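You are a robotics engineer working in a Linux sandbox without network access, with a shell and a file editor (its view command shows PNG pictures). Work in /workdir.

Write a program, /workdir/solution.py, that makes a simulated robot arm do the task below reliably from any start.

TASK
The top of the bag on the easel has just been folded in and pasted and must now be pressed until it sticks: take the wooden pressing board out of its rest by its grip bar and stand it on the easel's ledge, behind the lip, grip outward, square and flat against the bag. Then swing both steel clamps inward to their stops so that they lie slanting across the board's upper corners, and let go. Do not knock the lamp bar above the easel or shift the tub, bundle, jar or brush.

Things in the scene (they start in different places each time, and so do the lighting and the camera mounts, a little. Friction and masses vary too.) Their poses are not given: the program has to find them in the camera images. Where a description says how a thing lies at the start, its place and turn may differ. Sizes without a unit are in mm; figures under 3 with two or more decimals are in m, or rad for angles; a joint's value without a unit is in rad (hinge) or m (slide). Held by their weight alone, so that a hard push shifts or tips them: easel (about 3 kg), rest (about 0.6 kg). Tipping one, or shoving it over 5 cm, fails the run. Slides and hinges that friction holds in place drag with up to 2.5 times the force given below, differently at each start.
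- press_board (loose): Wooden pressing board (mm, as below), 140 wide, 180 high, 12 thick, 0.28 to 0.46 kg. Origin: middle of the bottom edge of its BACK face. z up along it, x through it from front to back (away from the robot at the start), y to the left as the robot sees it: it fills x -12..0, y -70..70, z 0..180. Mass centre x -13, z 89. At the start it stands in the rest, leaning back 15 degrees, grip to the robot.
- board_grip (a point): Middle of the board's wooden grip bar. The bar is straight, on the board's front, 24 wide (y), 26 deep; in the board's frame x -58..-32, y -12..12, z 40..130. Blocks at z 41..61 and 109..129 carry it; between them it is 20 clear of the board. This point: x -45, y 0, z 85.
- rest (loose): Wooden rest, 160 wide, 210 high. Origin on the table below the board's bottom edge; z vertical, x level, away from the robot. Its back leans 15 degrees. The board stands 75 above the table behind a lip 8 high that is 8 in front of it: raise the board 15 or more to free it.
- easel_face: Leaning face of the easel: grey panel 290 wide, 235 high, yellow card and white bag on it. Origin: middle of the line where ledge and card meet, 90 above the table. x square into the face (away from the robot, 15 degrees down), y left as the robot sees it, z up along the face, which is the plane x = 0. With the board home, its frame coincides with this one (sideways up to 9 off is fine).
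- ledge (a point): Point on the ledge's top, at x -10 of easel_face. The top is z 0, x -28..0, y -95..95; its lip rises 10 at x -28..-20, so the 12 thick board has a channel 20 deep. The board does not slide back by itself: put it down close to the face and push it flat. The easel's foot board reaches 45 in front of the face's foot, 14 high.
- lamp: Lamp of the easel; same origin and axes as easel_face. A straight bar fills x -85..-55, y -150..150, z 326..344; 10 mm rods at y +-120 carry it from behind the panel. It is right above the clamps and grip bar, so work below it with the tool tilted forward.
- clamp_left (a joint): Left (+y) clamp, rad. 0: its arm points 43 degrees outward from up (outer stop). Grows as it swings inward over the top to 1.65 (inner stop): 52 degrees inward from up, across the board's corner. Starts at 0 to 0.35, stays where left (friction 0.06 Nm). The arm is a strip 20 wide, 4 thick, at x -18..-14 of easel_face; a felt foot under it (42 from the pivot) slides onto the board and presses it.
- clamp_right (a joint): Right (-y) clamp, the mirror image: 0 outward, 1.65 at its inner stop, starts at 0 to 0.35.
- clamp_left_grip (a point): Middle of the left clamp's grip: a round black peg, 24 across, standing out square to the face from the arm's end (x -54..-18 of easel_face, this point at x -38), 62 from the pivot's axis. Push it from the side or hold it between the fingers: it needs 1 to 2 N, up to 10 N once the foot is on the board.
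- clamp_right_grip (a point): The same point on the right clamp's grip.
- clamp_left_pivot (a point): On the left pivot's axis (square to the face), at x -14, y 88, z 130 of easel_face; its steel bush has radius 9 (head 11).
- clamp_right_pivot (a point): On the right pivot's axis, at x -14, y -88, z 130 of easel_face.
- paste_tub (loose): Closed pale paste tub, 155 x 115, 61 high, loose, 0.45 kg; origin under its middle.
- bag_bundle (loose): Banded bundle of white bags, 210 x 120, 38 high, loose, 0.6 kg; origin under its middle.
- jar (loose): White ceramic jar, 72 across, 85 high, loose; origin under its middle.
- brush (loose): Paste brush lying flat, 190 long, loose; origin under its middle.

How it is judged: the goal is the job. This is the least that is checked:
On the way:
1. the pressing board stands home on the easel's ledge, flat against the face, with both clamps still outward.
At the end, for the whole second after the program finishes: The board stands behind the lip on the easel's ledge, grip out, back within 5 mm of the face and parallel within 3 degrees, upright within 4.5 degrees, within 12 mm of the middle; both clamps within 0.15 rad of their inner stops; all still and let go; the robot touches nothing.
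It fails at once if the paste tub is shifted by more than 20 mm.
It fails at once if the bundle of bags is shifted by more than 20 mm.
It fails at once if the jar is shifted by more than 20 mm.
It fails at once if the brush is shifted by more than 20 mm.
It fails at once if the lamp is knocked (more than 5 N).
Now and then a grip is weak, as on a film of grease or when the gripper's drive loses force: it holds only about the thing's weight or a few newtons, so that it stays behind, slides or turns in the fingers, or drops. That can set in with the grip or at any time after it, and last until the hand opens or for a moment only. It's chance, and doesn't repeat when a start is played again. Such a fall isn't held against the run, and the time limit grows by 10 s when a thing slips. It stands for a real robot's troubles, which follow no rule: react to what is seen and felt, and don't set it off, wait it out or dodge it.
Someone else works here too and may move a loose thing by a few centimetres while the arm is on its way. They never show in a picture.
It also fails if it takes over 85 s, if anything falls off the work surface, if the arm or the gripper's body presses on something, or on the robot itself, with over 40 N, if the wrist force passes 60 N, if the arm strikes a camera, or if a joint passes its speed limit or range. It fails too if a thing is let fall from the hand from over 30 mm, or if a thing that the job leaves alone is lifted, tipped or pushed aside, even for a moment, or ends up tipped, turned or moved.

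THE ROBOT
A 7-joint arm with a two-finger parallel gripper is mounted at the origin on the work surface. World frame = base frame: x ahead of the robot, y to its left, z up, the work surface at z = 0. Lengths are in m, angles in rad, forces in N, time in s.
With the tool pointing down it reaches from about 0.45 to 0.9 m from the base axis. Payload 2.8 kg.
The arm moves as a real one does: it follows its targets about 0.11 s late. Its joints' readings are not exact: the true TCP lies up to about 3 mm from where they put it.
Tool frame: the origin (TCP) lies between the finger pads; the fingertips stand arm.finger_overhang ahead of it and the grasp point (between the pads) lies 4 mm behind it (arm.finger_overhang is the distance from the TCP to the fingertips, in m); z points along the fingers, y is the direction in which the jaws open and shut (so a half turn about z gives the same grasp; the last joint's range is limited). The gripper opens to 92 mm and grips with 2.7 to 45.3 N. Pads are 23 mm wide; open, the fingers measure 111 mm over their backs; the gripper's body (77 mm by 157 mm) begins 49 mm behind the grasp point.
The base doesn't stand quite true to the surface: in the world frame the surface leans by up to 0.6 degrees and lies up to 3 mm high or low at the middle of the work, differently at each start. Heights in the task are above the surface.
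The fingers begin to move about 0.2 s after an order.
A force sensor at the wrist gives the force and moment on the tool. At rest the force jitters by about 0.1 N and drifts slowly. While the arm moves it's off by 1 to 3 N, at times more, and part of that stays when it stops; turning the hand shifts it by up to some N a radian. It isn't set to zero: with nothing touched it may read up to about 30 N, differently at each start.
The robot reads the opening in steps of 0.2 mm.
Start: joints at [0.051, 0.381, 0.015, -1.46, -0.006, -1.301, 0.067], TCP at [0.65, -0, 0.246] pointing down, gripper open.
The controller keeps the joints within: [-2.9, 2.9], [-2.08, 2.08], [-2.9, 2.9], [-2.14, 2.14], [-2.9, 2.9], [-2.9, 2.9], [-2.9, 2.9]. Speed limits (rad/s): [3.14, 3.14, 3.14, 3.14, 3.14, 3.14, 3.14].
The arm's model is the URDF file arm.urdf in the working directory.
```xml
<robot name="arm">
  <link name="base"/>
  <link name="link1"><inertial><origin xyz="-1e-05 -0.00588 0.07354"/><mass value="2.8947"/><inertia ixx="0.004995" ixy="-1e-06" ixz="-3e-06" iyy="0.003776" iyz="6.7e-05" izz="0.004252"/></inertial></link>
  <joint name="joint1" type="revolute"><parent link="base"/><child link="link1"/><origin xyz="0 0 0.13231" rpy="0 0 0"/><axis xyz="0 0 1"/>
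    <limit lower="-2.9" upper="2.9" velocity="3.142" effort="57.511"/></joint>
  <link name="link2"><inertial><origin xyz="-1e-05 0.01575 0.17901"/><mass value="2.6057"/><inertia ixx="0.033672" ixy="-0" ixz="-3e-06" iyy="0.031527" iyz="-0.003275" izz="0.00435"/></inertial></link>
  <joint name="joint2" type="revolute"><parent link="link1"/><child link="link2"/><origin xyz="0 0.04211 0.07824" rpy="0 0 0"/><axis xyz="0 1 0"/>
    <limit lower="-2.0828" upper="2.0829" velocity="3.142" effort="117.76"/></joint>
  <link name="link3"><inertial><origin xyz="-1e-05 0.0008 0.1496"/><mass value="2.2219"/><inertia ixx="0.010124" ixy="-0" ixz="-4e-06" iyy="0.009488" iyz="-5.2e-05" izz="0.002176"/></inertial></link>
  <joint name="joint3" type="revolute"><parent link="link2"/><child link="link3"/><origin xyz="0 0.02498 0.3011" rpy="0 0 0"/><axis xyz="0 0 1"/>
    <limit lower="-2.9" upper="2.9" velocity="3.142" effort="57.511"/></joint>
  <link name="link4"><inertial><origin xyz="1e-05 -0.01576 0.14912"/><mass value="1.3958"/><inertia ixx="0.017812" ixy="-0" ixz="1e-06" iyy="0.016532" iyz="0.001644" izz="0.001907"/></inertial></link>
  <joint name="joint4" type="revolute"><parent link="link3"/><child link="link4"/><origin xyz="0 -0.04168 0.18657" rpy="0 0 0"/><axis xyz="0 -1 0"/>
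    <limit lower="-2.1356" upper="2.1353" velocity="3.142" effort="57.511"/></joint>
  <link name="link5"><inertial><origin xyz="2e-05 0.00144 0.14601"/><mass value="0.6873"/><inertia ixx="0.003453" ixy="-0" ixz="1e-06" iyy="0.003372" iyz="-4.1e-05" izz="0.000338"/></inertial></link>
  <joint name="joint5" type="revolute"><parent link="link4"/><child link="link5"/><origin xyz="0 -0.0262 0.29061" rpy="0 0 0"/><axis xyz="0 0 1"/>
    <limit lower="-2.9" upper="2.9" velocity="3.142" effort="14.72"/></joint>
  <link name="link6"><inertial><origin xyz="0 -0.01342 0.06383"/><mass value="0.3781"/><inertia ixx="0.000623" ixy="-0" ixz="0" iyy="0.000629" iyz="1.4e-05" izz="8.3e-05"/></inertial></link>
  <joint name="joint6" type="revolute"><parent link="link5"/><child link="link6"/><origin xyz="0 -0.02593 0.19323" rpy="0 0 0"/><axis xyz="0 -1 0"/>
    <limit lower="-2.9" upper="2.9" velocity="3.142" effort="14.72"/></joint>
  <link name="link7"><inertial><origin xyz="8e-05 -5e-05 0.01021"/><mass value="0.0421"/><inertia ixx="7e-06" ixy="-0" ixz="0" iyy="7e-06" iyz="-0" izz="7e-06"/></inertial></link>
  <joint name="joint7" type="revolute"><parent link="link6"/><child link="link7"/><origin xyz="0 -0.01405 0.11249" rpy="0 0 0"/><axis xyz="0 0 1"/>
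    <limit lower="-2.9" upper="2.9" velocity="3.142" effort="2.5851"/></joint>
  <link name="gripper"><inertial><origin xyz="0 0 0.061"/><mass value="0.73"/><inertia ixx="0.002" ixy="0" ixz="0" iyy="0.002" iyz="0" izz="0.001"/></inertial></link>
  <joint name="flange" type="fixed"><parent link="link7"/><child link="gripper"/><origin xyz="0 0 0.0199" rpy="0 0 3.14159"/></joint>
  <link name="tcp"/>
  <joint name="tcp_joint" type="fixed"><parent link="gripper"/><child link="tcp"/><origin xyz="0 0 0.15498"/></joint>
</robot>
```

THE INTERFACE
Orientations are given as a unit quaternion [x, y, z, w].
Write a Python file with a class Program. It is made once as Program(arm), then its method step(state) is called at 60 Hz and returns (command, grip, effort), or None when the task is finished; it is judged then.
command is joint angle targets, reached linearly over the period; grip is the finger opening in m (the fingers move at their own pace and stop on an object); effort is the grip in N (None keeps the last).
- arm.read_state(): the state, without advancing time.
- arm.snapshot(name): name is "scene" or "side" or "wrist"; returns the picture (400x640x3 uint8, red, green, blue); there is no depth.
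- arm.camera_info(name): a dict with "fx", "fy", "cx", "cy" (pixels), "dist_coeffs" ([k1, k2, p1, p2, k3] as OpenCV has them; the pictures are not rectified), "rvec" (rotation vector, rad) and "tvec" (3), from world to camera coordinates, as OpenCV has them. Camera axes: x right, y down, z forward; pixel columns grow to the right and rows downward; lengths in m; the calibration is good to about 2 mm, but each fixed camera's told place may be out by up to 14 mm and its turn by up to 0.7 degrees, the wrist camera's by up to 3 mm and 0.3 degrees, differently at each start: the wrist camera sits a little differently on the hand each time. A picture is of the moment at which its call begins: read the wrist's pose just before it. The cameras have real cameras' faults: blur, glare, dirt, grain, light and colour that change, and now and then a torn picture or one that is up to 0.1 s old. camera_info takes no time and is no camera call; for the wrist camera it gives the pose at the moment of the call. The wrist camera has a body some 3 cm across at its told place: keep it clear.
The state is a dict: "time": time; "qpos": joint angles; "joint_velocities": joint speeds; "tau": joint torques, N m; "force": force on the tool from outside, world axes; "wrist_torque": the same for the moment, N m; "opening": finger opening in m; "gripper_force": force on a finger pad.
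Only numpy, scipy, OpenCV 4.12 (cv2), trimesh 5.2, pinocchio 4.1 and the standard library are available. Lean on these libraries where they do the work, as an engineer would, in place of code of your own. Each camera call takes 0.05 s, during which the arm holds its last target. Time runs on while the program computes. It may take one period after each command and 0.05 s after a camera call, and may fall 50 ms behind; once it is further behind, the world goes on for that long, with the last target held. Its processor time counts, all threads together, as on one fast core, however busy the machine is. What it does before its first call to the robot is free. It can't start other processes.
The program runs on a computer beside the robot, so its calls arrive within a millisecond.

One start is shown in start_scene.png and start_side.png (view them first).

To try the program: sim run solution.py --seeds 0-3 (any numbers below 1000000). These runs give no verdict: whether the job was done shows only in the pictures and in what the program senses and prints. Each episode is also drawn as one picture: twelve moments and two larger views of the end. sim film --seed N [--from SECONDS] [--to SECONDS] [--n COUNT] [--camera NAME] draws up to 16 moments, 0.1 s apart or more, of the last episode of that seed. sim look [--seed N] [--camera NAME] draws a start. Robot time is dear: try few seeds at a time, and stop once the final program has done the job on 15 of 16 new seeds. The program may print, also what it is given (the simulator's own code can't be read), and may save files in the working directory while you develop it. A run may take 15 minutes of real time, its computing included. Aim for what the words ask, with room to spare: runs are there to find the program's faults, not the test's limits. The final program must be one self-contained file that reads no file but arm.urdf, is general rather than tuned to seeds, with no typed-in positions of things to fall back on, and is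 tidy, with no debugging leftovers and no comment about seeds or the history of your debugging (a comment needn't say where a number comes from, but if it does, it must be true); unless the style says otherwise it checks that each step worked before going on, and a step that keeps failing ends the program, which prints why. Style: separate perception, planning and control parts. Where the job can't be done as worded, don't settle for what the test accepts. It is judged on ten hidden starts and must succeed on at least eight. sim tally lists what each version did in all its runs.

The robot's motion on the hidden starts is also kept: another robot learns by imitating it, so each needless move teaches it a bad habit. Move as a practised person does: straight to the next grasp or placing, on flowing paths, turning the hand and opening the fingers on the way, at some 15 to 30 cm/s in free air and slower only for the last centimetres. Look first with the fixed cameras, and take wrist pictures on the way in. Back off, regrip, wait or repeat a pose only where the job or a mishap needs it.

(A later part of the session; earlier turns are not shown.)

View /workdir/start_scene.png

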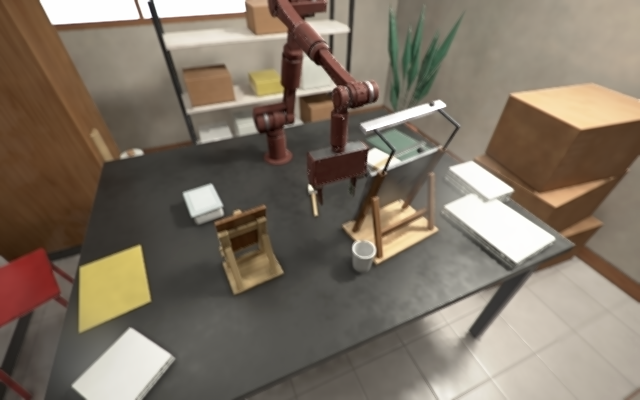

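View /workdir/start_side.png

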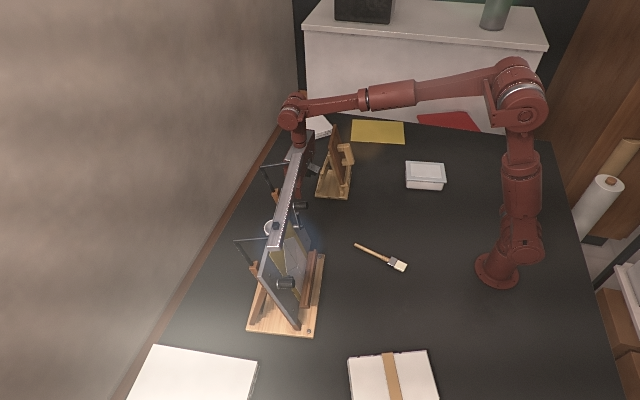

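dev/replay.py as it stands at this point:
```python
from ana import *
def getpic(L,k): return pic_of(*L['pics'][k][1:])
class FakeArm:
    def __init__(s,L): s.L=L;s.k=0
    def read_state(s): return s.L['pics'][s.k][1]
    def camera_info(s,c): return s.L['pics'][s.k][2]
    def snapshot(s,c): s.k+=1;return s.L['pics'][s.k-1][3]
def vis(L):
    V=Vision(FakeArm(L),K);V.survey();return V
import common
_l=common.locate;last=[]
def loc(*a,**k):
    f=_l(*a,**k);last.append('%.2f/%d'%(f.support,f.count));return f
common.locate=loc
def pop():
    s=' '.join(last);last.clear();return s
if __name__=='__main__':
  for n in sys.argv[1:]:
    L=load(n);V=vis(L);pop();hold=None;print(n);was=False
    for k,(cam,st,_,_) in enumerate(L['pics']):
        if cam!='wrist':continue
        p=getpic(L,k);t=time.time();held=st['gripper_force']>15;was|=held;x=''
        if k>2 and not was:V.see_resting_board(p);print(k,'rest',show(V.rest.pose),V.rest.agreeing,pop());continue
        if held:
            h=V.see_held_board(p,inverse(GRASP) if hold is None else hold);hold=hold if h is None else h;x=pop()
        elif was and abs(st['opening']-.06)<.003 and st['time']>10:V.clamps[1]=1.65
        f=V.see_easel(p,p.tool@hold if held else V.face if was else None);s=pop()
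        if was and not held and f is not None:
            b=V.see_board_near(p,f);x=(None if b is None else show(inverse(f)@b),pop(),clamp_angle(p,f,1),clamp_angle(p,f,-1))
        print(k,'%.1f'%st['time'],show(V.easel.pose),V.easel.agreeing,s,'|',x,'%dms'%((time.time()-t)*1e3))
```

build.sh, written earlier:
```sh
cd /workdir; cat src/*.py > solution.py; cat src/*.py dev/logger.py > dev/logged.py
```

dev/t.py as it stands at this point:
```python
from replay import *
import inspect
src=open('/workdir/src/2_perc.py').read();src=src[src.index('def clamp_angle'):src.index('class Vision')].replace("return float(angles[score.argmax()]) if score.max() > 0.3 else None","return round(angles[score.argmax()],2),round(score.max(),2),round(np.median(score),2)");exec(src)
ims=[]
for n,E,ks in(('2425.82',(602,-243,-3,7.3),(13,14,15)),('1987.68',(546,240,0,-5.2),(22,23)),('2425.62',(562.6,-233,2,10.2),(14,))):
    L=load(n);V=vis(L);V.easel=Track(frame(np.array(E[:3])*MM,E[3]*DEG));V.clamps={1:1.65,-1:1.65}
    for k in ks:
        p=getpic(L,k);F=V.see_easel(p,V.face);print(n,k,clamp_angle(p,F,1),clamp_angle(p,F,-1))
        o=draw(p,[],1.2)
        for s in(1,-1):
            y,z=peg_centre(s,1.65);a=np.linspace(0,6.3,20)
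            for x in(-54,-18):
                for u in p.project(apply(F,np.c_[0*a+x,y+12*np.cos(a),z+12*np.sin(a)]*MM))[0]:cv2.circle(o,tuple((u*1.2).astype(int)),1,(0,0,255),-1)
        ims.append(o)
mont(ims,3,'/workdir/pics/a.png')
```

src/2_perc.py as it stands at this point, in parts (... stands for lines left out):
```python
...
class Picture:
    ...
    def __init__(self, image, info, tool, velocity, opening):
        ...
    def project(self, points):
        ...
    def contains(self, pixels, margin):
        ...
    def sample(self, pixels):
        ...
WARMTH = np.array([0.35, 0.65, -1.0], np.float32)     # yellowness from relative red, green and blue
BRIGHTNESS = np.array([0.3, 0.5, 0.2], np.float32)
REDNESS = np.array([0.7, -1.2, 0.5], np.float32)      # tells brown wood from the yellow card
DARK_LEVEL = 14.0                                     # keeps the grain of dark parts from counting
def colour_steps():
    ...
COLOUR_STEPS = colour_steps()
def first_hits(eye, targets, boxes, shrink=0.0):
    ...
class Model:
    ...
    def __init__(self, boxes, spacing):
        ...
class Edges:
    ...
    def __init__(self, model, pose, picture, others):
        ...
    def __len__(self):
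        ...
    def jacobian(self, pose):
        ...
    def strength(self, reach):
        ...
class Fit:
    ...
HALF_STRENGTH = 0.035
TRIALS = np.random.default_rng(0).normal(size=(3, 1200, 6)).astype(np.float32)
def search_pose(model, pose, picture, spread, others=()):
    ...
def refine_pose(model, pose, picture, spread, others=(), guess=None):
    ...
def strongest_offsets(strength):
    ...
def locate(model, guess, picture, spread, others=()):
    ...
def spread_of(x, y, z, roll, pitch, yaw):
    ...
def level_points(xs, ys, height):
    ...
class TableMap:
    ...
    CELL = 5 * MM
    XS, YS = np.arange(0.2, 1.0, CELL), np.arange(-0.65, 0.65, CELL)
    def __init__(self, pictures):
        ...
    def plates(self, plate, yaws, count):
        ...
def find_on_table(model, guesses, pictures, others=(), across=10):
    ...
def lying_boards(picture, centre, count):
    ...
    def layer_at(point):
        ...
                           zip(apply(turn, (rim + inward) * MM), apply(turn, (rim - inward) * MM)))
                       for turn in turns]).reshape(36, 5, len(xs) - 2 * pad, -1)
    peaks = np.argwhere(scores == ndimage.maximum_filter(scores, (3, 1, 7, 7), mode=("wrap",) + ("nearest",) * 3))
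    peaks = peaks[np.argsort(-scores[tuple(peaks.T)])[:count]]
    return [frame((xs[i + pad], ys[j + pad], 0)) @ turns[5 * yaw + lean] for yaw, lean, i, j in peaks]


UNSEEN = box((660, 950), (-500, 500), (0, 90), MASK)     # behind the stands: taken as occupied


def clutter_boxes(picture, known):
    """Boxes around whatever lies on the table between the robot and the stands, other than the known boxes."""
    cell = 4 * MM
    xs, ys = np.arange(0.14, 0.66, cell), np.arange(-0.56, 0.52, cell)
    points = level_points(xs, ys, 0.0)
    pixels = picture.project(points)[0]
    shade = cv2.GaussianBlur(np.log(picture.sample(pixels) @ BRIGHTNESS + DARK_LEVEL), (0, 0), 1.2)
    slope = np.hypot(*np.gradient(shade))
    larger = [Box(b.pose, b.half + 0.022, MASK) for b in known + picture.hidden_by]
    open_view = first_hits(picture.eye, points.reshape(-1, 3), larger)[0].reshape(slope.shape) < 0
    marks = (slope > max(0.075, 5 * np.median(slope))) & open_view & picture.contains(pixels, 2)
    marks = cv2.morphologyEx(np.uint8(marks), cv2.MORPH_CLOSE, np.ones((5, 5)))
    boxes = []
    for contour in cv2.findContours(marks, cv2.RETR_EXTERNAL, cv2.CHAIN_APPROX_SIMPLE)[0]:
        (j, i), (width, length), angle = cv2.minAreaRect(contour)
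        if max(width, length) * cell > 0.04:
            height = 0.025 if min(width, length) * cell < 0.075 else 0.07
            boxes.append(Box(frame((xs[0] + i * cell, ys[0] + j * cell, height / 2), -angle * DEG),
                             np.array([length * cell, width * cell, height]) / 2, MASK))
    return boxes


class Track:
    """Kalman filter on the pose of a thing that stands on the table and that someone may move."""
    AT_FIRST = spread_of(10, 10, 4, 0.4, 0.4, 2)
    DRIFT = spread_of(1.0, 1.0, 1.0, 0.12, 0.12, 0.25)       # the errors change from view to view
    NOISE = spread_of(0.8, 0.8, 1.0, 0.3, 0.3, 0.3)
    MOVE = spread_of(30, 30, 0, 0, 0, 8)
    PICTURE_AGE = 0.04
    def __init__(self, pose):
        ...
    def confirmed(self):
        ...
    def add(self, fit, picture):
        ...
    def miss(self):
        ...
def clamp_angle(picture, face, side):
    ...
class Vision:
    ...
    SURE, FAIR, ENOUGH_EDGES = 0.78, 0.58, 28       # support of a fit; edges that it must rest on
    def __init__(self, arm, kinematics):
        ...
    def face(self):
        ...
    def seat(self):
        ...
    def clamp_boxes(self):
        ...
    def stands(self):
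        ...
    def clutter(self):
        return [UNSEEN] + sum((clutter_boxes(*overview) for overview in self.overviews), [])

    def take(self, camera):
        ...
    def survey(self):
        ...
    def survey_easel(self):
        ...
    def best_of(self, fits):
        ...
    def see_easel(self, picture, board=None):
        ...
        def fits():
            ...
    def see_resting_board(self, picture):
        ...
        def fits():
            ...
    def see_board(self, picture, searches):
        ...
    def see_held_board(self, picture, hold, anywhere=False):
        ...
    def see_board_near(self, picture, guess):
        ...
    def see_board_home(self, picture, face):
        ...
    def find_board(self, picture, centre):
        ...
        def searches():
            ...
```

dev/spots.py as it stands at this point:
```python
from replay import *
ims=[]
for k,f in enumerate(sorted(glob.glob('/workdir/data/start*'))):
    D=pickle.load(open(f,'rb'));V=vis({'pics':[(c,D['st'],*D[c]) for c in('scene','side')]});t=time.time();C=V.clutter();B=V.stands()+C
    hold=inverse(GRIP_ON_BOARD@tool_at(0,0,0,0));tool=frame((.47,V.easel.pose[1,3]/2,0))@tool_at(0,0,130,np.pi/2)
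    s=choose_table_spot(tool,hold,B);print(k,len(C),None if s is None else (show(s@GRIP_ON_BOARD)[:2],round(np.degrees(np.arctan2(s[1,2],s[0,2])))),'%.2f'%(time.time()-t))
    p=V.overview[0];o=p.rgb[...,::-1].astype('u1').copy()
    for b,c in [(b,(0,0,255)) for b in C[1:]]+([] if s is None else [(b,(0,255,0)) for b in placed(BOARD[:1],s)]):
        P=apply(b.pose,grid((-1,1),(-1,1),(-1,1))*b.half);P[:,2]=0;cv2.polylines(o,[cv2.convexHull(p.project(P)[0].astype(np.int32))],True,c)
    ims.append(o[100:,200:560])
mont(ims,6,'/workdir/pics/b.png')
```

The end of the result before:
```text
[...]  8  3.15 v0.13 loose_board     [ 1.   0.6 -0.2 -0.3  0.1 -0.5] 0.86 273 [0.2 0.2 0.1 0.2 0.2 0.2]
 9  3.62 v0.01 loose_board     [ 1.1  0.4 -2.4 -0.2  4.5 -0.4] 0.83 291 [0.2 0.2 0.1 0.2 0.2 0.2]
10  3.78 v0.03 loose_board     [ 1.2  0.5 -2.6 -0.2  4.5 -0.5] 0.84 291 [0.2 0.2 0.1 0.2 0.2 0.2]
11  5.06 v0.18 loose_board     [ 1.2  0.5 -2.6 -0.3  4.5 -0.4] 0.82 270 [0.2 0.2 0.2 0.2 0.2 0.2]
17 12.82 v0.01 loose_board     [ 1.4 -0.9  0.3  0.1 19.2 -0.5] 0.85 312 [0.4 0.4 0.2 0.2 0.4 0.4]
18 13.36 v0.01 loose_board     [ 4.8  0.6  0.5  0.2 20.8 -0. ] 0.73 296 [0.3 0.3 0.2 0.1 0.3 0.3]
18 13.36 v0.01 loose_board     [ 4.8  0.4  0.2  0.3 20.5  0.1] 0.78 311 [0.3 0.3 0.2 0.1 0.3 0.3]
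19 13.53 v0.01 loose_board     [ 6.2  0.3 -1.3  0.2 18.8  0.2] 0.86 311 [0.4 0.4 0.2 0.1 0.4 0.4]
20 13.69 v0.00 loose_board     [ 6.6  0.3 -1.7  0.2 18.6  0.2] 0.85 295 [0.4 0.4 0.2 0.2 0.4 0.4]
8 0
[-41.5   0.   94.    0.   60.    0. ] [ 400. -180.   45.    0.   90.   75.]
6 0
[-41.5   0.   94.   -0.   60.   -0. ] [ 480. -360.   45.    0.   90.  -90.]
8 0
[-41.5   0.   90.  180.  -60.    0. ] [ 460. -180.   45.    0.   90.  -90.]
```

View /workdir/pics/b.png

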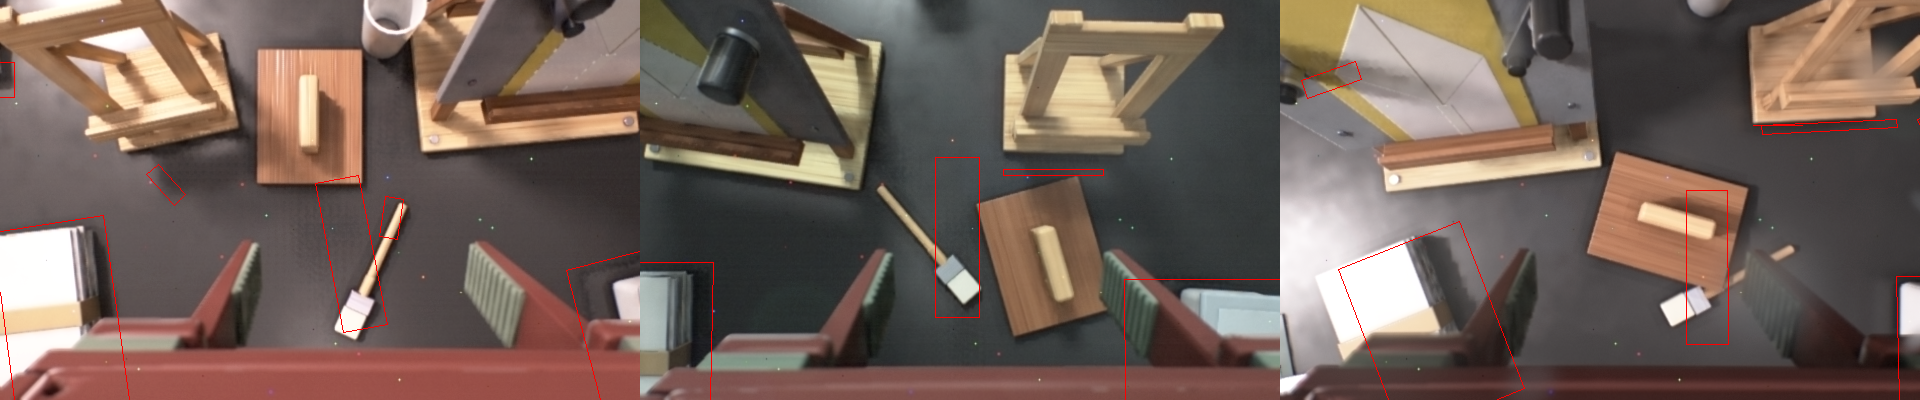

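```bash
cd /workdir && python3 - <<'E'
p='src/2_perc.py';s=open(p).read()
s=s.replace('''    larger = [Box(b.pose, b.half + 0.022, MASK) for b in known + picture.hidden_by]
''','''    larger = [Box(b.pose, b.half + 0.021 * np.linalg.norm(b.pose[:3, 3] - picture.eye), MASK)
              for b in known + picture.hidden_by]
''')
open(p,'w').write(s)
E
sh dev/build.sh; cd dev; python3 - <<'E'
from replay import *
ims=[]
for n,t in (('3229.84',6.8),('3262.28',5.7),('4025.58',8.0)):
    L=load(n);V=vis(L);k=min(range(2,len(L['pics'])),key=lambda k:abs(L['pics'][k][1]['time']-t));p=getpic(L,k);print(np.linalg.norm(V.overviews[0][0].eye-[.6,0,.1]))
    V.see_easel(p);V.see_resting_board(p);B=V.find_board(p,p.tool[:2,3]);o=p.rgb[...,::-1].astype('u1').copy();C=V.clutter();print(len(C),V.rest.agreeing)
    for b in C[1:]:
        P=apply(b.pose,grid((-1,1),(-1,1),(-1,1))*b.half);P[:,2]=0;cv2.polylines(o,[cv2.convexHull(p.project(P)[0].astype(np.int32))],True,(0,0,255))
    g=choose_grasp(B,V.stands()+C);s=choose_table_spot(g,inverse(g)@B,V.stands()+C);print(show(inverse(B)@g),None if s is None else show(s@GRIP_ON_BOARD))
    ims.append(o)
mont(ims,3,'/workdir/pics/b.png')
E
python3 recov.py | cut -c1-150
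```

View /workdir/pics/b.png

```text
1.2186277144388225
12 0
[-41.5   0.   94.    0.   60.    0. ] None
1.2104782556080396
11 0
[-41.5   0.   94.   -0.   60.   -0. ] [ 480. -360.   45.    0.   90.  -90.]
1.2194221502131946
11 0
[-41.5   0.   90.  180.  -60.    0. ] [ 460. -180.   45.    0.   90.  -90.]
0 [ 400. -210.] -45 True app 2.9s e0 h30 a68 | lay 2.9s e0 h22 a148 | re 2.7s e0 h38 a46 | back 4.6s e0 h19 a46 t 0.08 0.02 0.40 0.09
1 [ 500. -360.] -60 True app 2.9s e0 h18 a64 | lay 4.3s e0 h-7 a112 | re 3.2s e0 h34 a112 | back 5.5s e0 h17 a99 t 0.07 0.02 0.29 0.09
2 [ 420. -150.] 75 True app 2.8s e0 h-3 a30 | lay 3.3s e0 h4 a99 | re 2.7s e0 h27 a101 | back 3.9s e0 h19 a73 t 0.08 0.02 0.40 0.09
3 [460. 240.] 45 True app 2.7s e0 h-11 a22 | lay 2.9s e0 h18 a135 | re 3.2s e0 h25 a102 | back 4.6s e0 h19 a93 t 0.08 0.03 0.30 0.09
4 [360. 120.] -15 True app 3.0s e0 h8 a62 | lay 3.0s e0 h9 a117 | re 2.7s e0 h53 a43 | back 4.3s e0 h19 a47 t 0.08 0.02 0.39 0.09
5 [ 400. -180.] 75 True app 3.0s e0 h14 a53 | lay 2.9s e0 h-8 a99 | re 3.4s e0 h26 a99 | back 4.0s e0 h19 a76 t 0.08 0.03 0.33 0.10
6 [ 400. -120.] 60 True app 2.7s e0 h30 a65 | lay 2.9s e0 h41 a103 | re 2.7s e0 h26 a93 | back 3.9s e0 h19 a70 t 0.08 0.03 0.42 0.09
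7 [ 440. -210.] -60 True app 2.8s e0 h28 a66 | lay 3.3s e0 h-9 a131 | re 3.2s e0 h32 a81 | back 4.7s e0 h19 a81 t 0.07 0.02 0.33 0.10
8 [ 400. -180.] 60 True app 2.9s e0 h27 a64 | lay 3.1s e0 h4 a89 | re 2.7s e0 h26 a68 | back 3.9s e0 h19 a64 t 0.08 0.02 0.43 0.09
9 [460. 210.] 45 True app 2.7s e0 h-5 a24 | lay 2.6s e0 h41 a131 | re 3.2s e0 h28 a70 | back 4.4s e0 h18 a70 t 0.08 0.02 0.37 0.10
10 [420. 180.] -60 True app 2.7s e0 h6 a5 | lay 3.2s e0 h-9 a129 | re 2.7s e0 h54 a62 | back 3.8s e0 h19 a53 t 0.08 0.02 0.42 0.08
11 [ 420. -180.] 75 True app 2.7s e0 h7 a35 | lay 3.1s e0 h-8 a99 | re 3.3s e0 h26 a96 | back 4.0s e0 h19 a75 t 0.08 0.03 0.33 0.10
12 [ 460. -240.] -60 True app 3.0s e0 h-12 a-16 | lay 3.4s e0 h23 a74 | re 2.7s e0 h44 a49 | back 3.8s e0 h19 a26 t 0.08 0.03 0.43 0.09
13 [ 440. -150.] 60 True app 2.9s e0 h4 a3 | lay 3.0s e0 h4 a127 | re 3.2s e0 h26 a102 | back 3.9s e0 h19 a86 t 0.08 0.03 0.33 0.10
14 [360. 180.] -30 True app 2.9s e0 h-6 a44 | lay 3.9s e0 h4 a99 | re 2.7s e0 h48 a49 | back 4.5s e0 h19 a55 t 0.07 0.02 0.41 0.10
15 [ 440. -210.] -45 True app 2.7s e0 h17 a18 | lay 2.9s e0 h2 a160 | re 3.2s e0 h26 a58 | back 4.5s e0 h19 a58 t 0.08 0.02 0.34 0.09
```

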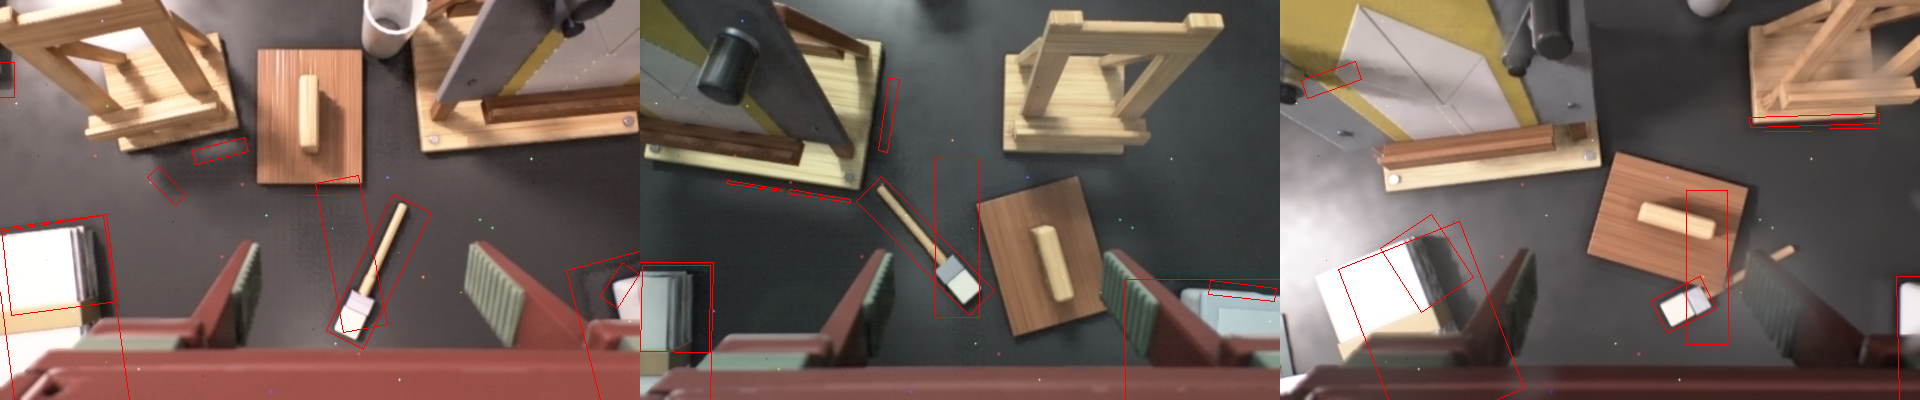

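```bash
cd /workdir && python3 - <<'E'
p='src/2_perc.py';s=open(p).read()
old=s[s.index("UNSEEN = box"):s.index("class Track:")]
new='''def clutter_boxes(overviews):
    """Boxes around whatever lies on the table between the robot and the stands.

    overviews: (picture, boxes known to be in it) pairs; each overrules the earlier ones where its view is open."""
    cell = 4 * MM
    xs, ys = np.arange(0.14, 0.66, cell), np.arange(-0.56, 0.52, cell)
    points = level_points(xs, ys, 0.0)
    marks = np.zeros(points.shape[:2], bool)
    for picture, known in overviews:
        pixels = picture.project(points)[0]
        shade = cv2.GaussianBlur(np.log(picture.sample(pixels) @ BRIGHTNESS + DARK_LEVEL), (0, 0), 1.2)
        slope = np.hypot(*np.gradient(shade))
        larger = [Box(b.pose, b.half + 0.021 * np.linalg.norm(b.pose[:3, 3] - picture.eye), MASK)
                  for b in known + picture.hidden_by]
        open_view = first_hits(picture.eye, points.reshape(-1, 3), larger)[0].reshape(marks.shape) < 0
        open_view = ndimage.binary_erosion(open_view & picture.contains(pixels, 2))
        marks[open_view] = slope[open_view] > max(0.075, 5 * np.median(slope[open_view]))
    marks = cv2.morphologyEx(np.uint8(marks), cv2.MORPH_CLOSE, np.ones((5, 5)))
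    boxes = [box((660, 950), (-500, 500), (0, 90), MASK)]     # not looked at: taken as occupied
    for contour in cv2.findContours(marks, cv2.RETR_EXTERNAL, cv2.CHAIN_APPROX_SIMPLE)[0]:
        (j, i), (width, length), angle = cv2.minAreaRect(contour)
        if max(width, length) * cell > 0.04 and min(width, length) * cell > 0.006:
            height = 0.025 if min(width, length) * cell < 0.075 else 0.07
            boxes.append(Box(frame((xs[0] + i * cell, ys[0] + j * cell, height / 2), -angle * DEG),
                             np.array([length * cell, width * cell, height]) / 2, MASK))
    return boxes


'''
s=s.replace(old,new)
s=s.replace("[UNSEEN] + sum((clutter_boxes(*overview) for overview in self.overviews), [])","clutter_boxes(self.overviews)")
open(p,'w').write(s)
E
sh dev/build.sh; cd dev; python3 - <<'E'
from replay import *
ims=[]
for n,t in (('3229.84',6.8),('3262.28',5.7),('4025.58',8.0)):
    L=load(n);V=vis(L);k=min(range(2,len(L['pics'])),key=lambda k:abs(L['pics'][k][1]['time']-t));p=getpic(L,k)
    V.see_easel(p);V.see_resting_board(p);B=V.find_board(p,p.tool[:2,3]);o=p.rgb[...,::-1].astype('u1').copy();C=V.clutter();print(len(C),V.rest.agreeing)
    g=choose_grasp(B,V.stands()+C);s=choose_table_spot(g,inverse(g)@B,V.stands()+C);print(show(inverse(B)@g),None if s is None else show(s@GRIP_ON_BOARD))
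    for b,c in [(b,(0,0,255)) for b in C[1:]]+([] if s is None else [(b,(0,255,0)) for b in placed(BOARD[:1],s)]):
        P=apply(b.pose,grid((-1,1),(-1,1),(-1,1))*b.half);P[:,2]=0;cv2.polylines(o,[cv2.convexHull(p.project(P)[0].astype(np.int32))],True,c)
    ims.append(o)
mont(ims,3,'/workdir/pics/c.png')
E
sed -i 's/V.overview\[0\]/V.overviews[0][0]/' spots.py; python3 spots.py
```

View /workdir/pics/c.png

View /workdir/pics/b.png

```text
5 0
[-41.5   0.   94.    0.   60.    0. ] [440. 150.  45.   0.  90. 120.]
6 0
[-41.5   0.   94.   -0.   60.   -0. ] [ 480. -360.   45.    0.   90.  -90.]
6 0
[-41.5   0.   90.  180.  -60.    0. ] [ 460. -240.   45.    0.   90.  -75.]
0 6 (array([440., 150.]), -75) 0.42
1 7 (array([ 520., -360.]), -90) 0.36
2 5 (array([ 420., -150.]), 75) 0.37
3 5 (array([ 420., -150.]), 75) 0.40
4 5 (array([ 400., -210.]), -75) 0.36
5 6 (array([ 400., -180.]), 75) 0.37
6 5 (array([ 420., -150.]), 75) 0.40
7 5 (array([ 440., -210.]), -45) 0.42
8 5 (array([ 400., -180.]), 75) 0.38
9 7 (array([440., 180.]), 45) 0.47
10 4 (array([420., 180.]), -60) 0.41
11 5 (array([ 420., -180.]), 75) 0.38
12 6 (array([ 460., -240.]), -60) 0.43
13 6 (array([ 440., -150.]), 60) 0.37
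14 6 (array([ 400., -210.]), -75) 0.36
15 8 (array([400., 180.]), -60) 0.39
```

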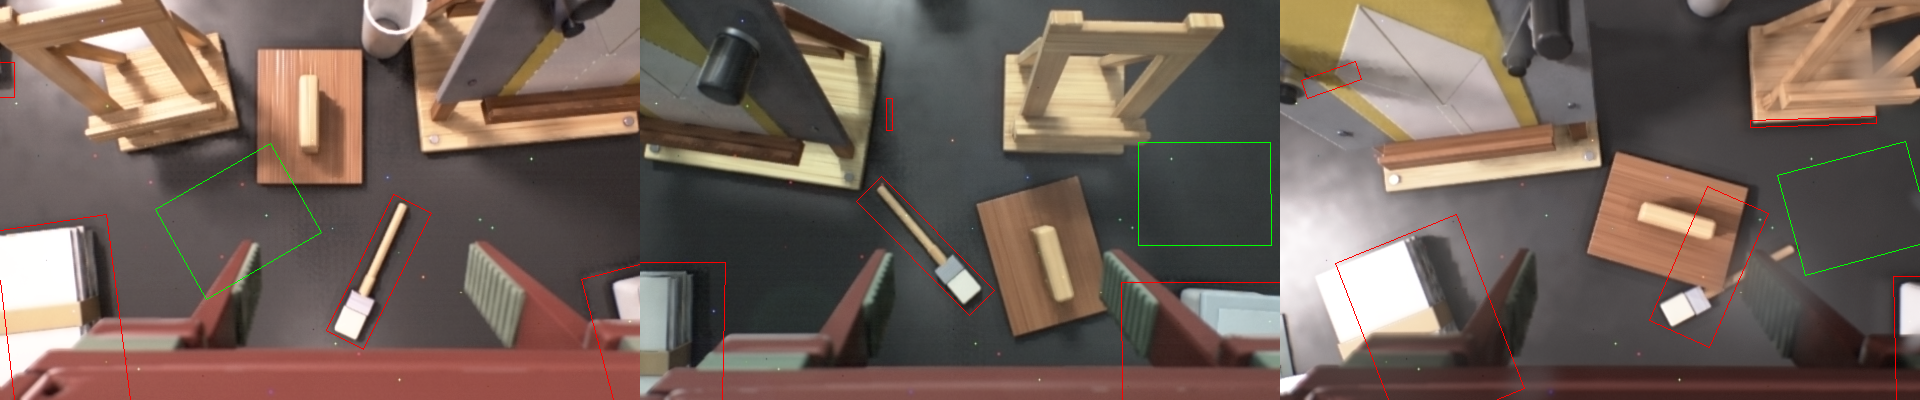

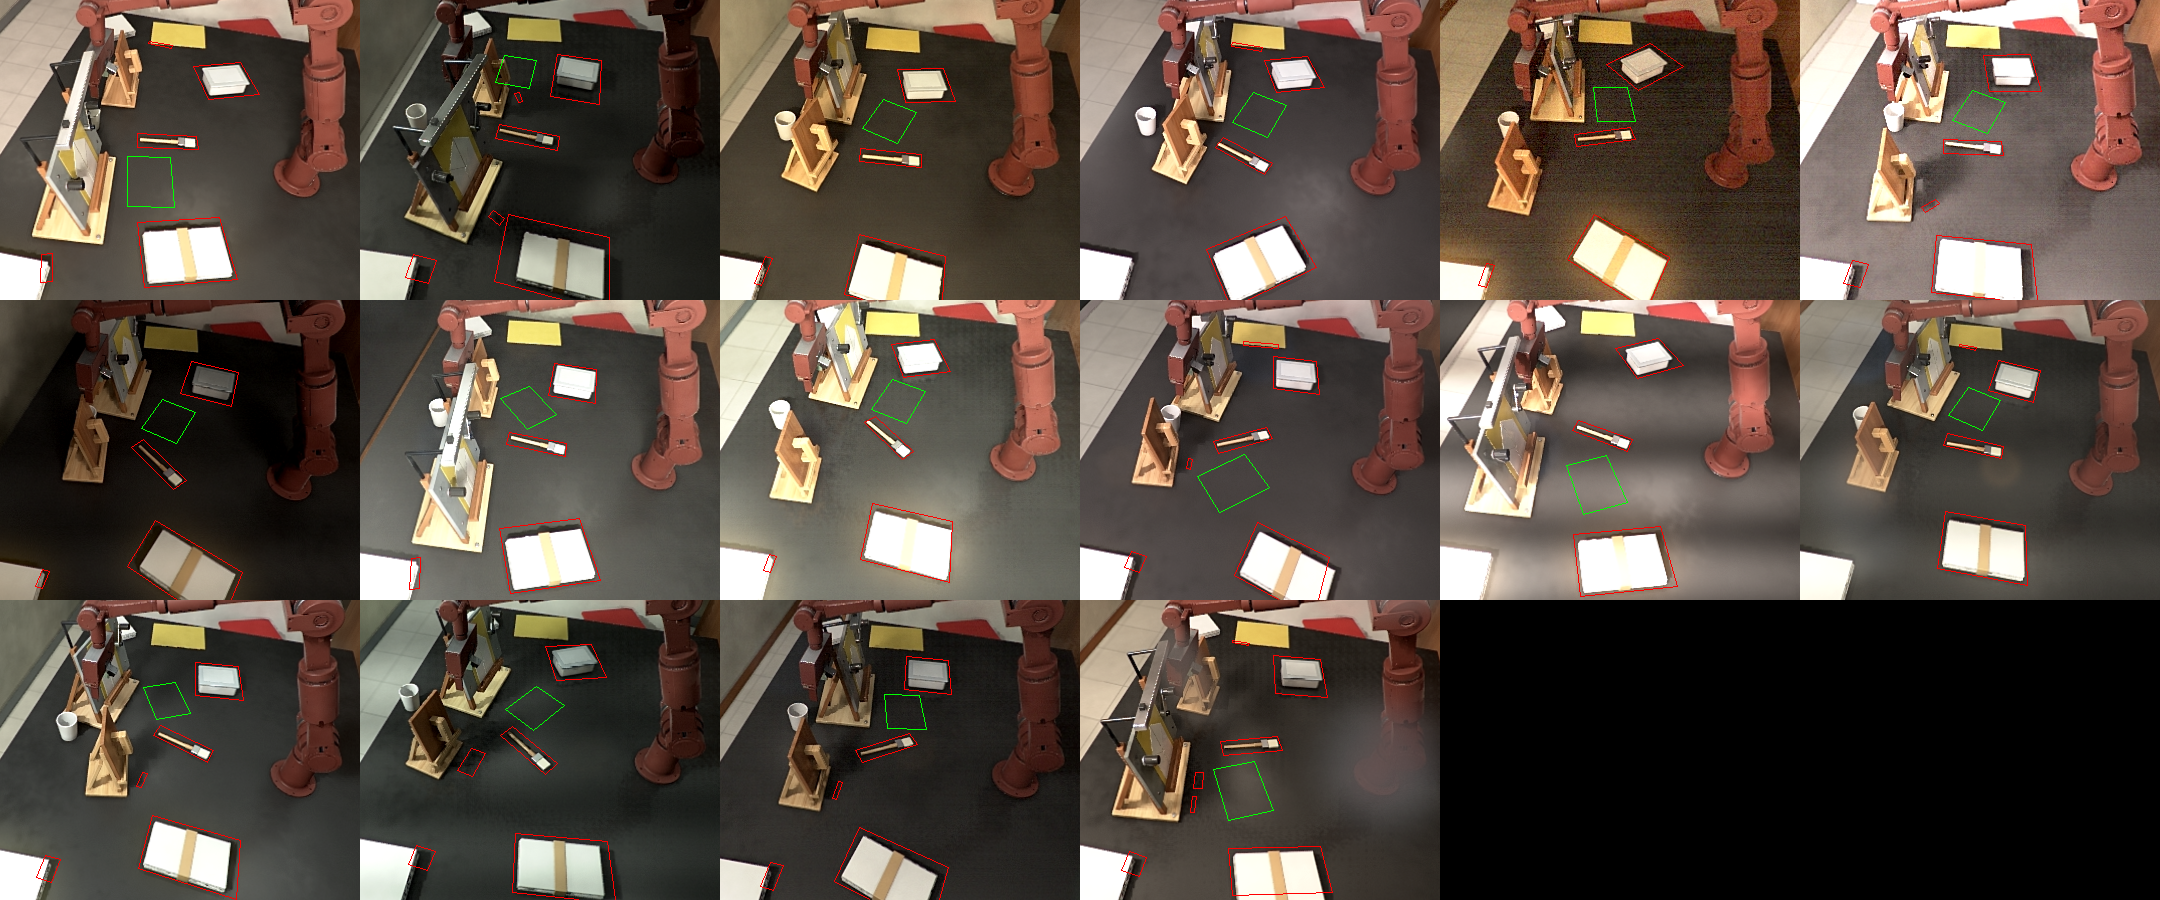

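```bash
cd /workdir && sh dev/build.sh && sim run solution.py --seeds 100-103
```

```text
seed 100: ran (18.32 s, 0.48 s of it while the program computed)
  peaks (forces smoothed over 0.04 s; joint_speed as a share of its limit): {'wrist_N': 11.9, 'joint_speed': 0.45}
  printed:
      9.5 s  the board stands on the easel
     12.3 s  the left clamp is at its stop
     16.1 s  the right clamp is at its stop
     17.0 s  done
seed 101: ran (17.89 s, 0.42 s of it while the program computed)
  peaks (forces smoothed over 0.04 s; joint_speed as a share of its limit): {'wrist_N': 8.4, 'joint_speed': 0.3}
  printed:
      9.0 s  the board stands on the easel
     11.7 s  the left clamp is at its stop
     15.7 s  the right clamp is at its stop
     16.5 s  done
seed 102: ran (19.83 s, 0.5 s of it while the program computed)
  peaks (forces smoothed over 0.04 s; joint_speed as a share of its limit): {'wrist_N': 10.03, 'joint_speed': 0.39}; upsets: ['easel was moved 26 mm at 5.5 s']
  printed:
      6.0 s  the hand has met something
     11.0 s  the board stands on the easel
     13.8 s  the left clamp is at its stop
     17.6 s  the right clamp is at its stop
     18.5 s  done
seed 103: ran (17.99 s, 0.41 s of it while the program computed)
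  peaks (forces smoothed over 0.04 s; joint_speed as a share of its limit): {'wrist_N': 9.41, 'joint_speed': 0.44}; upsets: ['easel was moved 18 mm at 4.9 s']
  printed:
      9.1 s  the board stands on the easel
     11.6 s  the left clamp is at its stop
     15.8 s  the right clamp is at its stop
     16.6 s  done
seed 100 drawn, picture: /workdir/pics/film_38_100.png
seed 101 drawn, picture: /workdir/pics/film_38_101.png
seed 102 drawn, picture: /workdir/pics/film_38_102.png
seed 103 drawn, picture: /workdir/pics/film_38_103.png
4 run
```

```bash
cd /workdir && cat > dev/ends.py <<'E'
import sys,glob,cv2,numpy as np,os
ims=[]
for s in sys.argv[1:]:
    f=max(glob.glob(f'/workdir/pics/film_*_{s}.png'),key=os.path.getmtime);im=cv2.imread(f)[675:].copy();cv2.putText(im,s,(10,50),0,1,(0,255,255),2);ims.append(im)
cv2.imwrite('/workdir/pics/ends.png',np.vstack([np.hstack(ims[i:i+2]) for i in range(0,len(ims),2)]))
E
python3 dev/ends.py 100 101 102 103; sim film --seed 102 --from 5.2 --to 8.2 --n 16 --camera wrist
```

View /workdir/pics/ends.png

```text
picture: /workdir/pics/part_5_102.png
```

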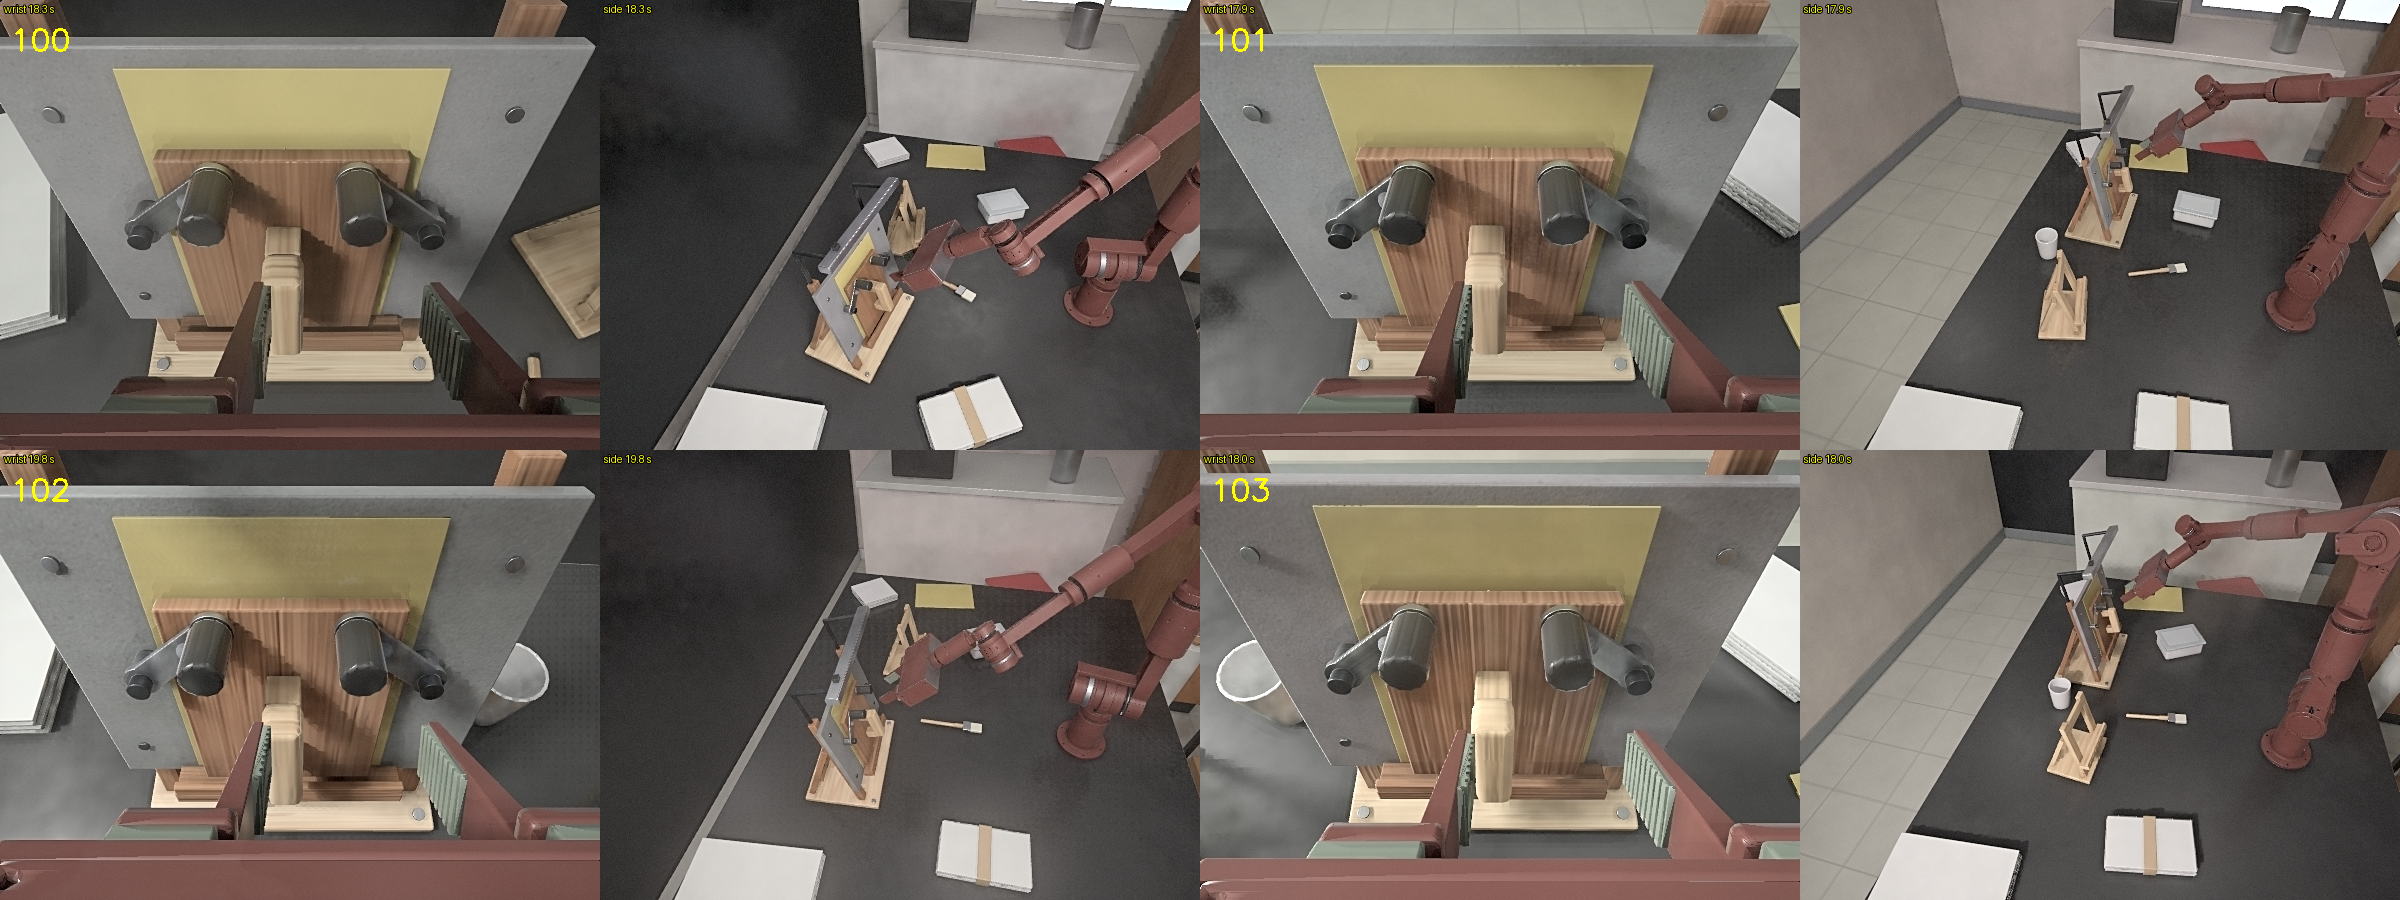

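View /workdir/pics/part_5_102.png

```bash
cd /workdir && sim run dev/logged.py --seeds 102 && cd dev && python3 ana.py $(ls -t ../data/run* | head -1) 4 9.5 | sed -n '14,50p'
```

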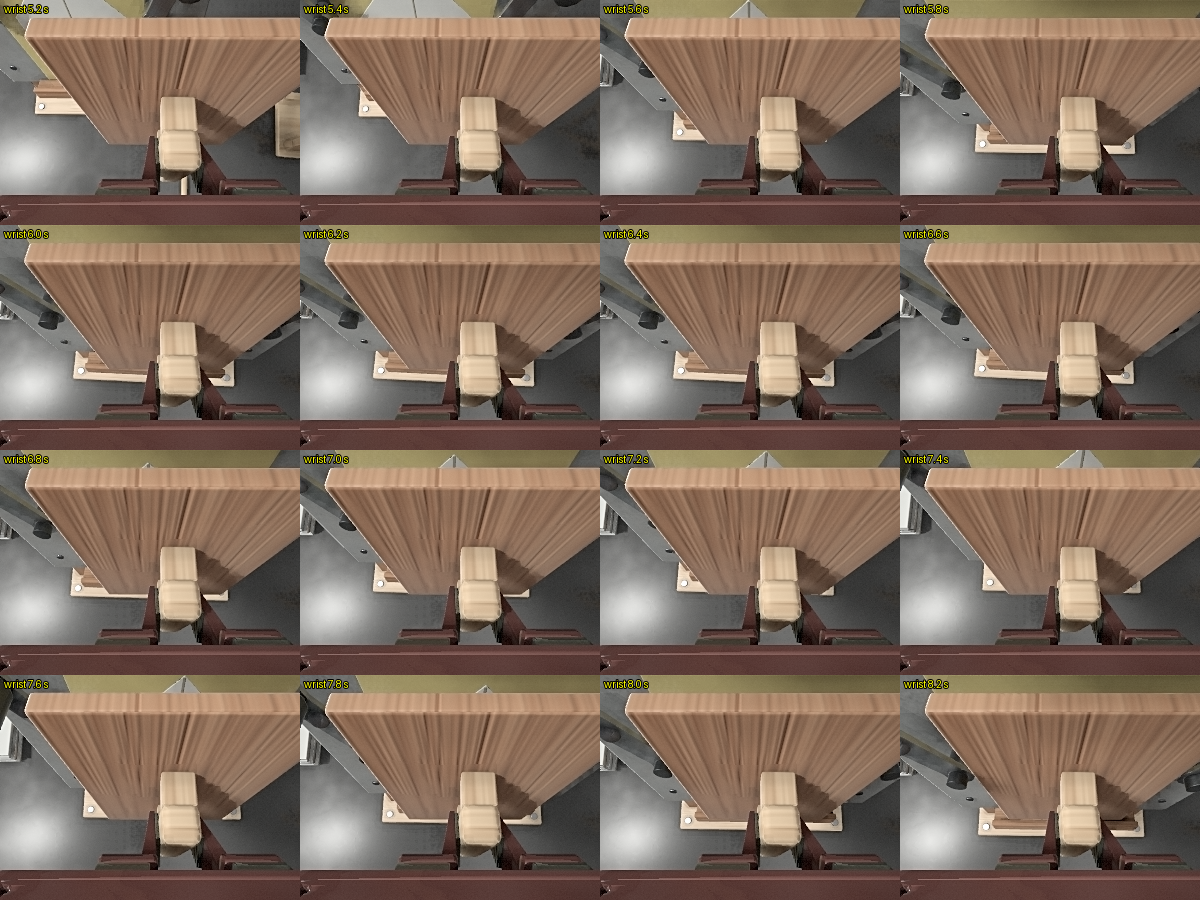

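```text
seed 102: ran (19.83 s, 0.52 s of it while the program computed)
  peaks (forces smoothed over 0.04 s; joint_speed as a share of its limit): {'wrist_N': 10.63, 'joint_speed': 0.39}; upsets: ['easel was moved 26 mm at 5.5 s']
  printed:
           lower_into_channel False [-21.9  15.4  -4.    0.2  -0.   -0.4]
      6.0 s  the easel has been moved
           push_flat True [ 1.6  0.4 -1.7  0.  -1.7 -0.1]
           board_is_home True [-0.   2.4 -1.2  0.2 -0.1  0. ]
     11.0 s  the board stands on the easel
          angle 1 1.62
     13.8 s  the left clamp is at its stop
          angle -1 1.6
     17.6 s  the right clamp is at its stop
           board_is_home True [ 0.1  1.  -1.  -0.  -0.2 -0.1]
          angle 1 1.64
          angle -1 1.62
     18.5 s  done
    /workdir/data/run_1799224265.39.pkl
seed 102 drawn, picture: /workdir/pics/film_39_102.png
1 run
 7  3.30 v0.01 loose_board     [ 0.  -0.2  0.  -0.2 -0.4 -0.4] 0.87 265 [0.2 0.3 0.2 0.2 0.2 0.2]
 8  3.63 v0.13 loose_board     [ 0.1 -0.1 -0.  -0.3 -0.4 -0.4] 0.84 266 [0.2 0.3 0.2 0.2 0.2 0.2]
 9  4.43 v0.27 loose_board     [ 0.   0.1 -0.  -0.2 -0.5 -0.5] 0.83 240 [0.2 0.3 0.2 0.2 0.2 0.2]
 9  4.43 v0.27 near_easel      [623.4 187.1  -6.8  -0.4  -0.4   4.1] 0.81 105 [1.1 1.7 2.4 0.4 0.4 0.5]
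10  4.98 v0.27 loose_board     [-0.   0.1 -0.1 -0.2 -0.4 -0.5] 0.87 234 [0.2 0.3 0.2 0.2 0.2 0.2]
10  4.98 v0.27 near_easel      [623.1 185.3  -4.4  -0.4  -0.1   3.9] 0.81 131 [0.9 1.5 2.  0.3 0.3 0.5]
11  5.70 v0.15 loose_board     [-0.1 -0.2 -0.1 -0.2 -0.2 -0.3] 0.73 231 [0.2 0.3 0.2 0.2 0.2 0.2]
11  5.70 v0.15 loose_board     [-0.1 -0.2 -0.1 -0.2 -0.2 -0.3] 0.71 229 [0.2 0.3 0.2 0.2 0.2 0.2]
11  5.70 v0.15 near_easel      [627.4 177.6  -8.1  -0.4   0.2   4.7] 0.78  40 [1.4 1.3 1.3 0.4 0.3 0.6]
12  6.02 v0.04 loose_board     [ 0.1  0.6 -0.4 -0.4 -0.5 -0.8] 0.75 211 [0.2 0.3 0.2 0.2 0.2 0.2]
12  6.02 v0.04 loose_board     [ 0.   0.3 -0.3 -0.4 -0.5 -0.6] 0.74 211 [0.2 0.4 0.2 0.3 0.3 0.2]
12  6.02 v0.04 near_easel      [613.2 189.5  -8.1  -0.2  -0.1   4.4] 0.55  80 [0.6 1.2 2.6 0.4 0.4 0.3]
12  6.02 v0.04 near_easel      [600.1 191.6  -2.3  -0.2  -0.1   4.1] 0.90  85 [0.5 0.5 1.3 0.2 0.2 0.2]
13  6.20 v0.01 loose_board     [ 0.  -0.1 -0.2 -0.2 -0.3 -0.4] 0.85 182 [0.3 0.3 0.3 0.2 0.3 0.2]
14  7.03 v0.02 loose_board     [-0.2 -0.1  0.1 -0.2 -0.2 -0.3] 0.86 215 [0.2 0.3 0.2 0.2 0.2 0.2]
14  7.03 v0.02 near_easel      [600.5 190.3  -2.2  -0.2   0.    4.2] 0.82  92 [0.5 1.  2.4 0.3 0.4 0.3]
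15  7.38 v0.09 loose_board     [-0.2 -0.2  0.  -0.2 -0.2 -0.3] 0.84 215 [0.2 0.3 0.2 0.2 0.2 0.2]
15  7.38 v0.09 near_easel      [602.7 190.4  -1.3  -0.3   0.2   5.2] 0.81  68 [0.5 0.6 1.6 0.2 0.2 0.2]
16  7.45 v0.04 loose_board     [-0.3 -0.3 -0.1 -0.2 -0.  -0.3] 0.82 225 [0.2 0.3 0.2 0.2 0.2 0.2]
16  7.45 v0.04 near_easel      [603.8 190.1  -0.1  -0.2  -0.1   5.4] 0.90  59 [0.7 0.7 0.8 0.2 0.2 0.3]
17  7.77 v0.06 loose_board     [-0.1  0.  -0.  -0.3 -0.4 -0.4] 0.87 209 [0.3 0.3 0.2 0.2 0.2 0.2]
17  7.77 v0.06 near_easel      [604.5 189.7   0.3  -0.2  -0.5   5. ] 0.91 110 [0.4 0.7 1.  0.2 0.2 0.2]
18  8.03 v0.06 loose_board     [ 0.   0.4 -0.2 -0.5 -0.3 -0.7] 0.89 178 [0.3 0.3 0.3 0.2 0.3 0.2]
18  8.03 v0.06 near_easel      [607.1 190.4  -2.8  -0.4  -0.1   5.2] 0.89  74 [0.4 0.5 1.3 0.2 0.2 0.2]
19  9.32 v0.01 loose_board     [-0.1 -0.1 -0.1 -0.3 -0.4 -0.4] 0.87 186 [0.3 0.4 0.3 0.2 0.3 0.2]
19  9.32 v0.01 near_easel      [603.2 190.   -2.6  -0.3  -0.1   5.2] 0.89  97 [0.4 0.4 1.  0.2 0.2 0.1]
20 10.97 v0.14 near_easel      [603.6 190.3  -0.3  -0.1   0.1   5.2] 0.92 151 [0.3 0.8 1.6 0.2 0.2 0.2]
20 10.97 v0.14 loose_board     [583.6 190.9 189.    0.1  15.    5.2] 0.63 125 [1.  1.1 1.2 0.5 0.5 0.5]
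21 13.78 v0.01 near_easel      [603.9 190.1  -1.3  -0.1  -0.2   5.1] 0.93 128 [1.1 0.6 0.3 0.1 0.2 0.2]
22 15.15 v0.17 near_easel      [602.9 188.7  -1.8  -0.4  -0.1   4.9] 0.86 173 [0.3 0.6 1.8 0.1 0.3 0.2]
23 17.62 v0.01 near_easel      [603.6 189.6  -1.5  -0.2  -0.2   5.2] 0.90 148 [0.9 0.5 0.3 0.2 0.2 0.2]
24 18.48 v0.02 near_easel      [603.4 189.8  -1.3  -0.2  -0.    5.2] 0.95 278 [0.4 0.4 0.3 0.1 0.1 0.2]
24 18.48 v0.02 loose_board     [583.1 189.6 188.2  -0.2  14.8   5. ] 0.70 104 [1.2 0.6 0.9 0.4 0.7 0.6]
```

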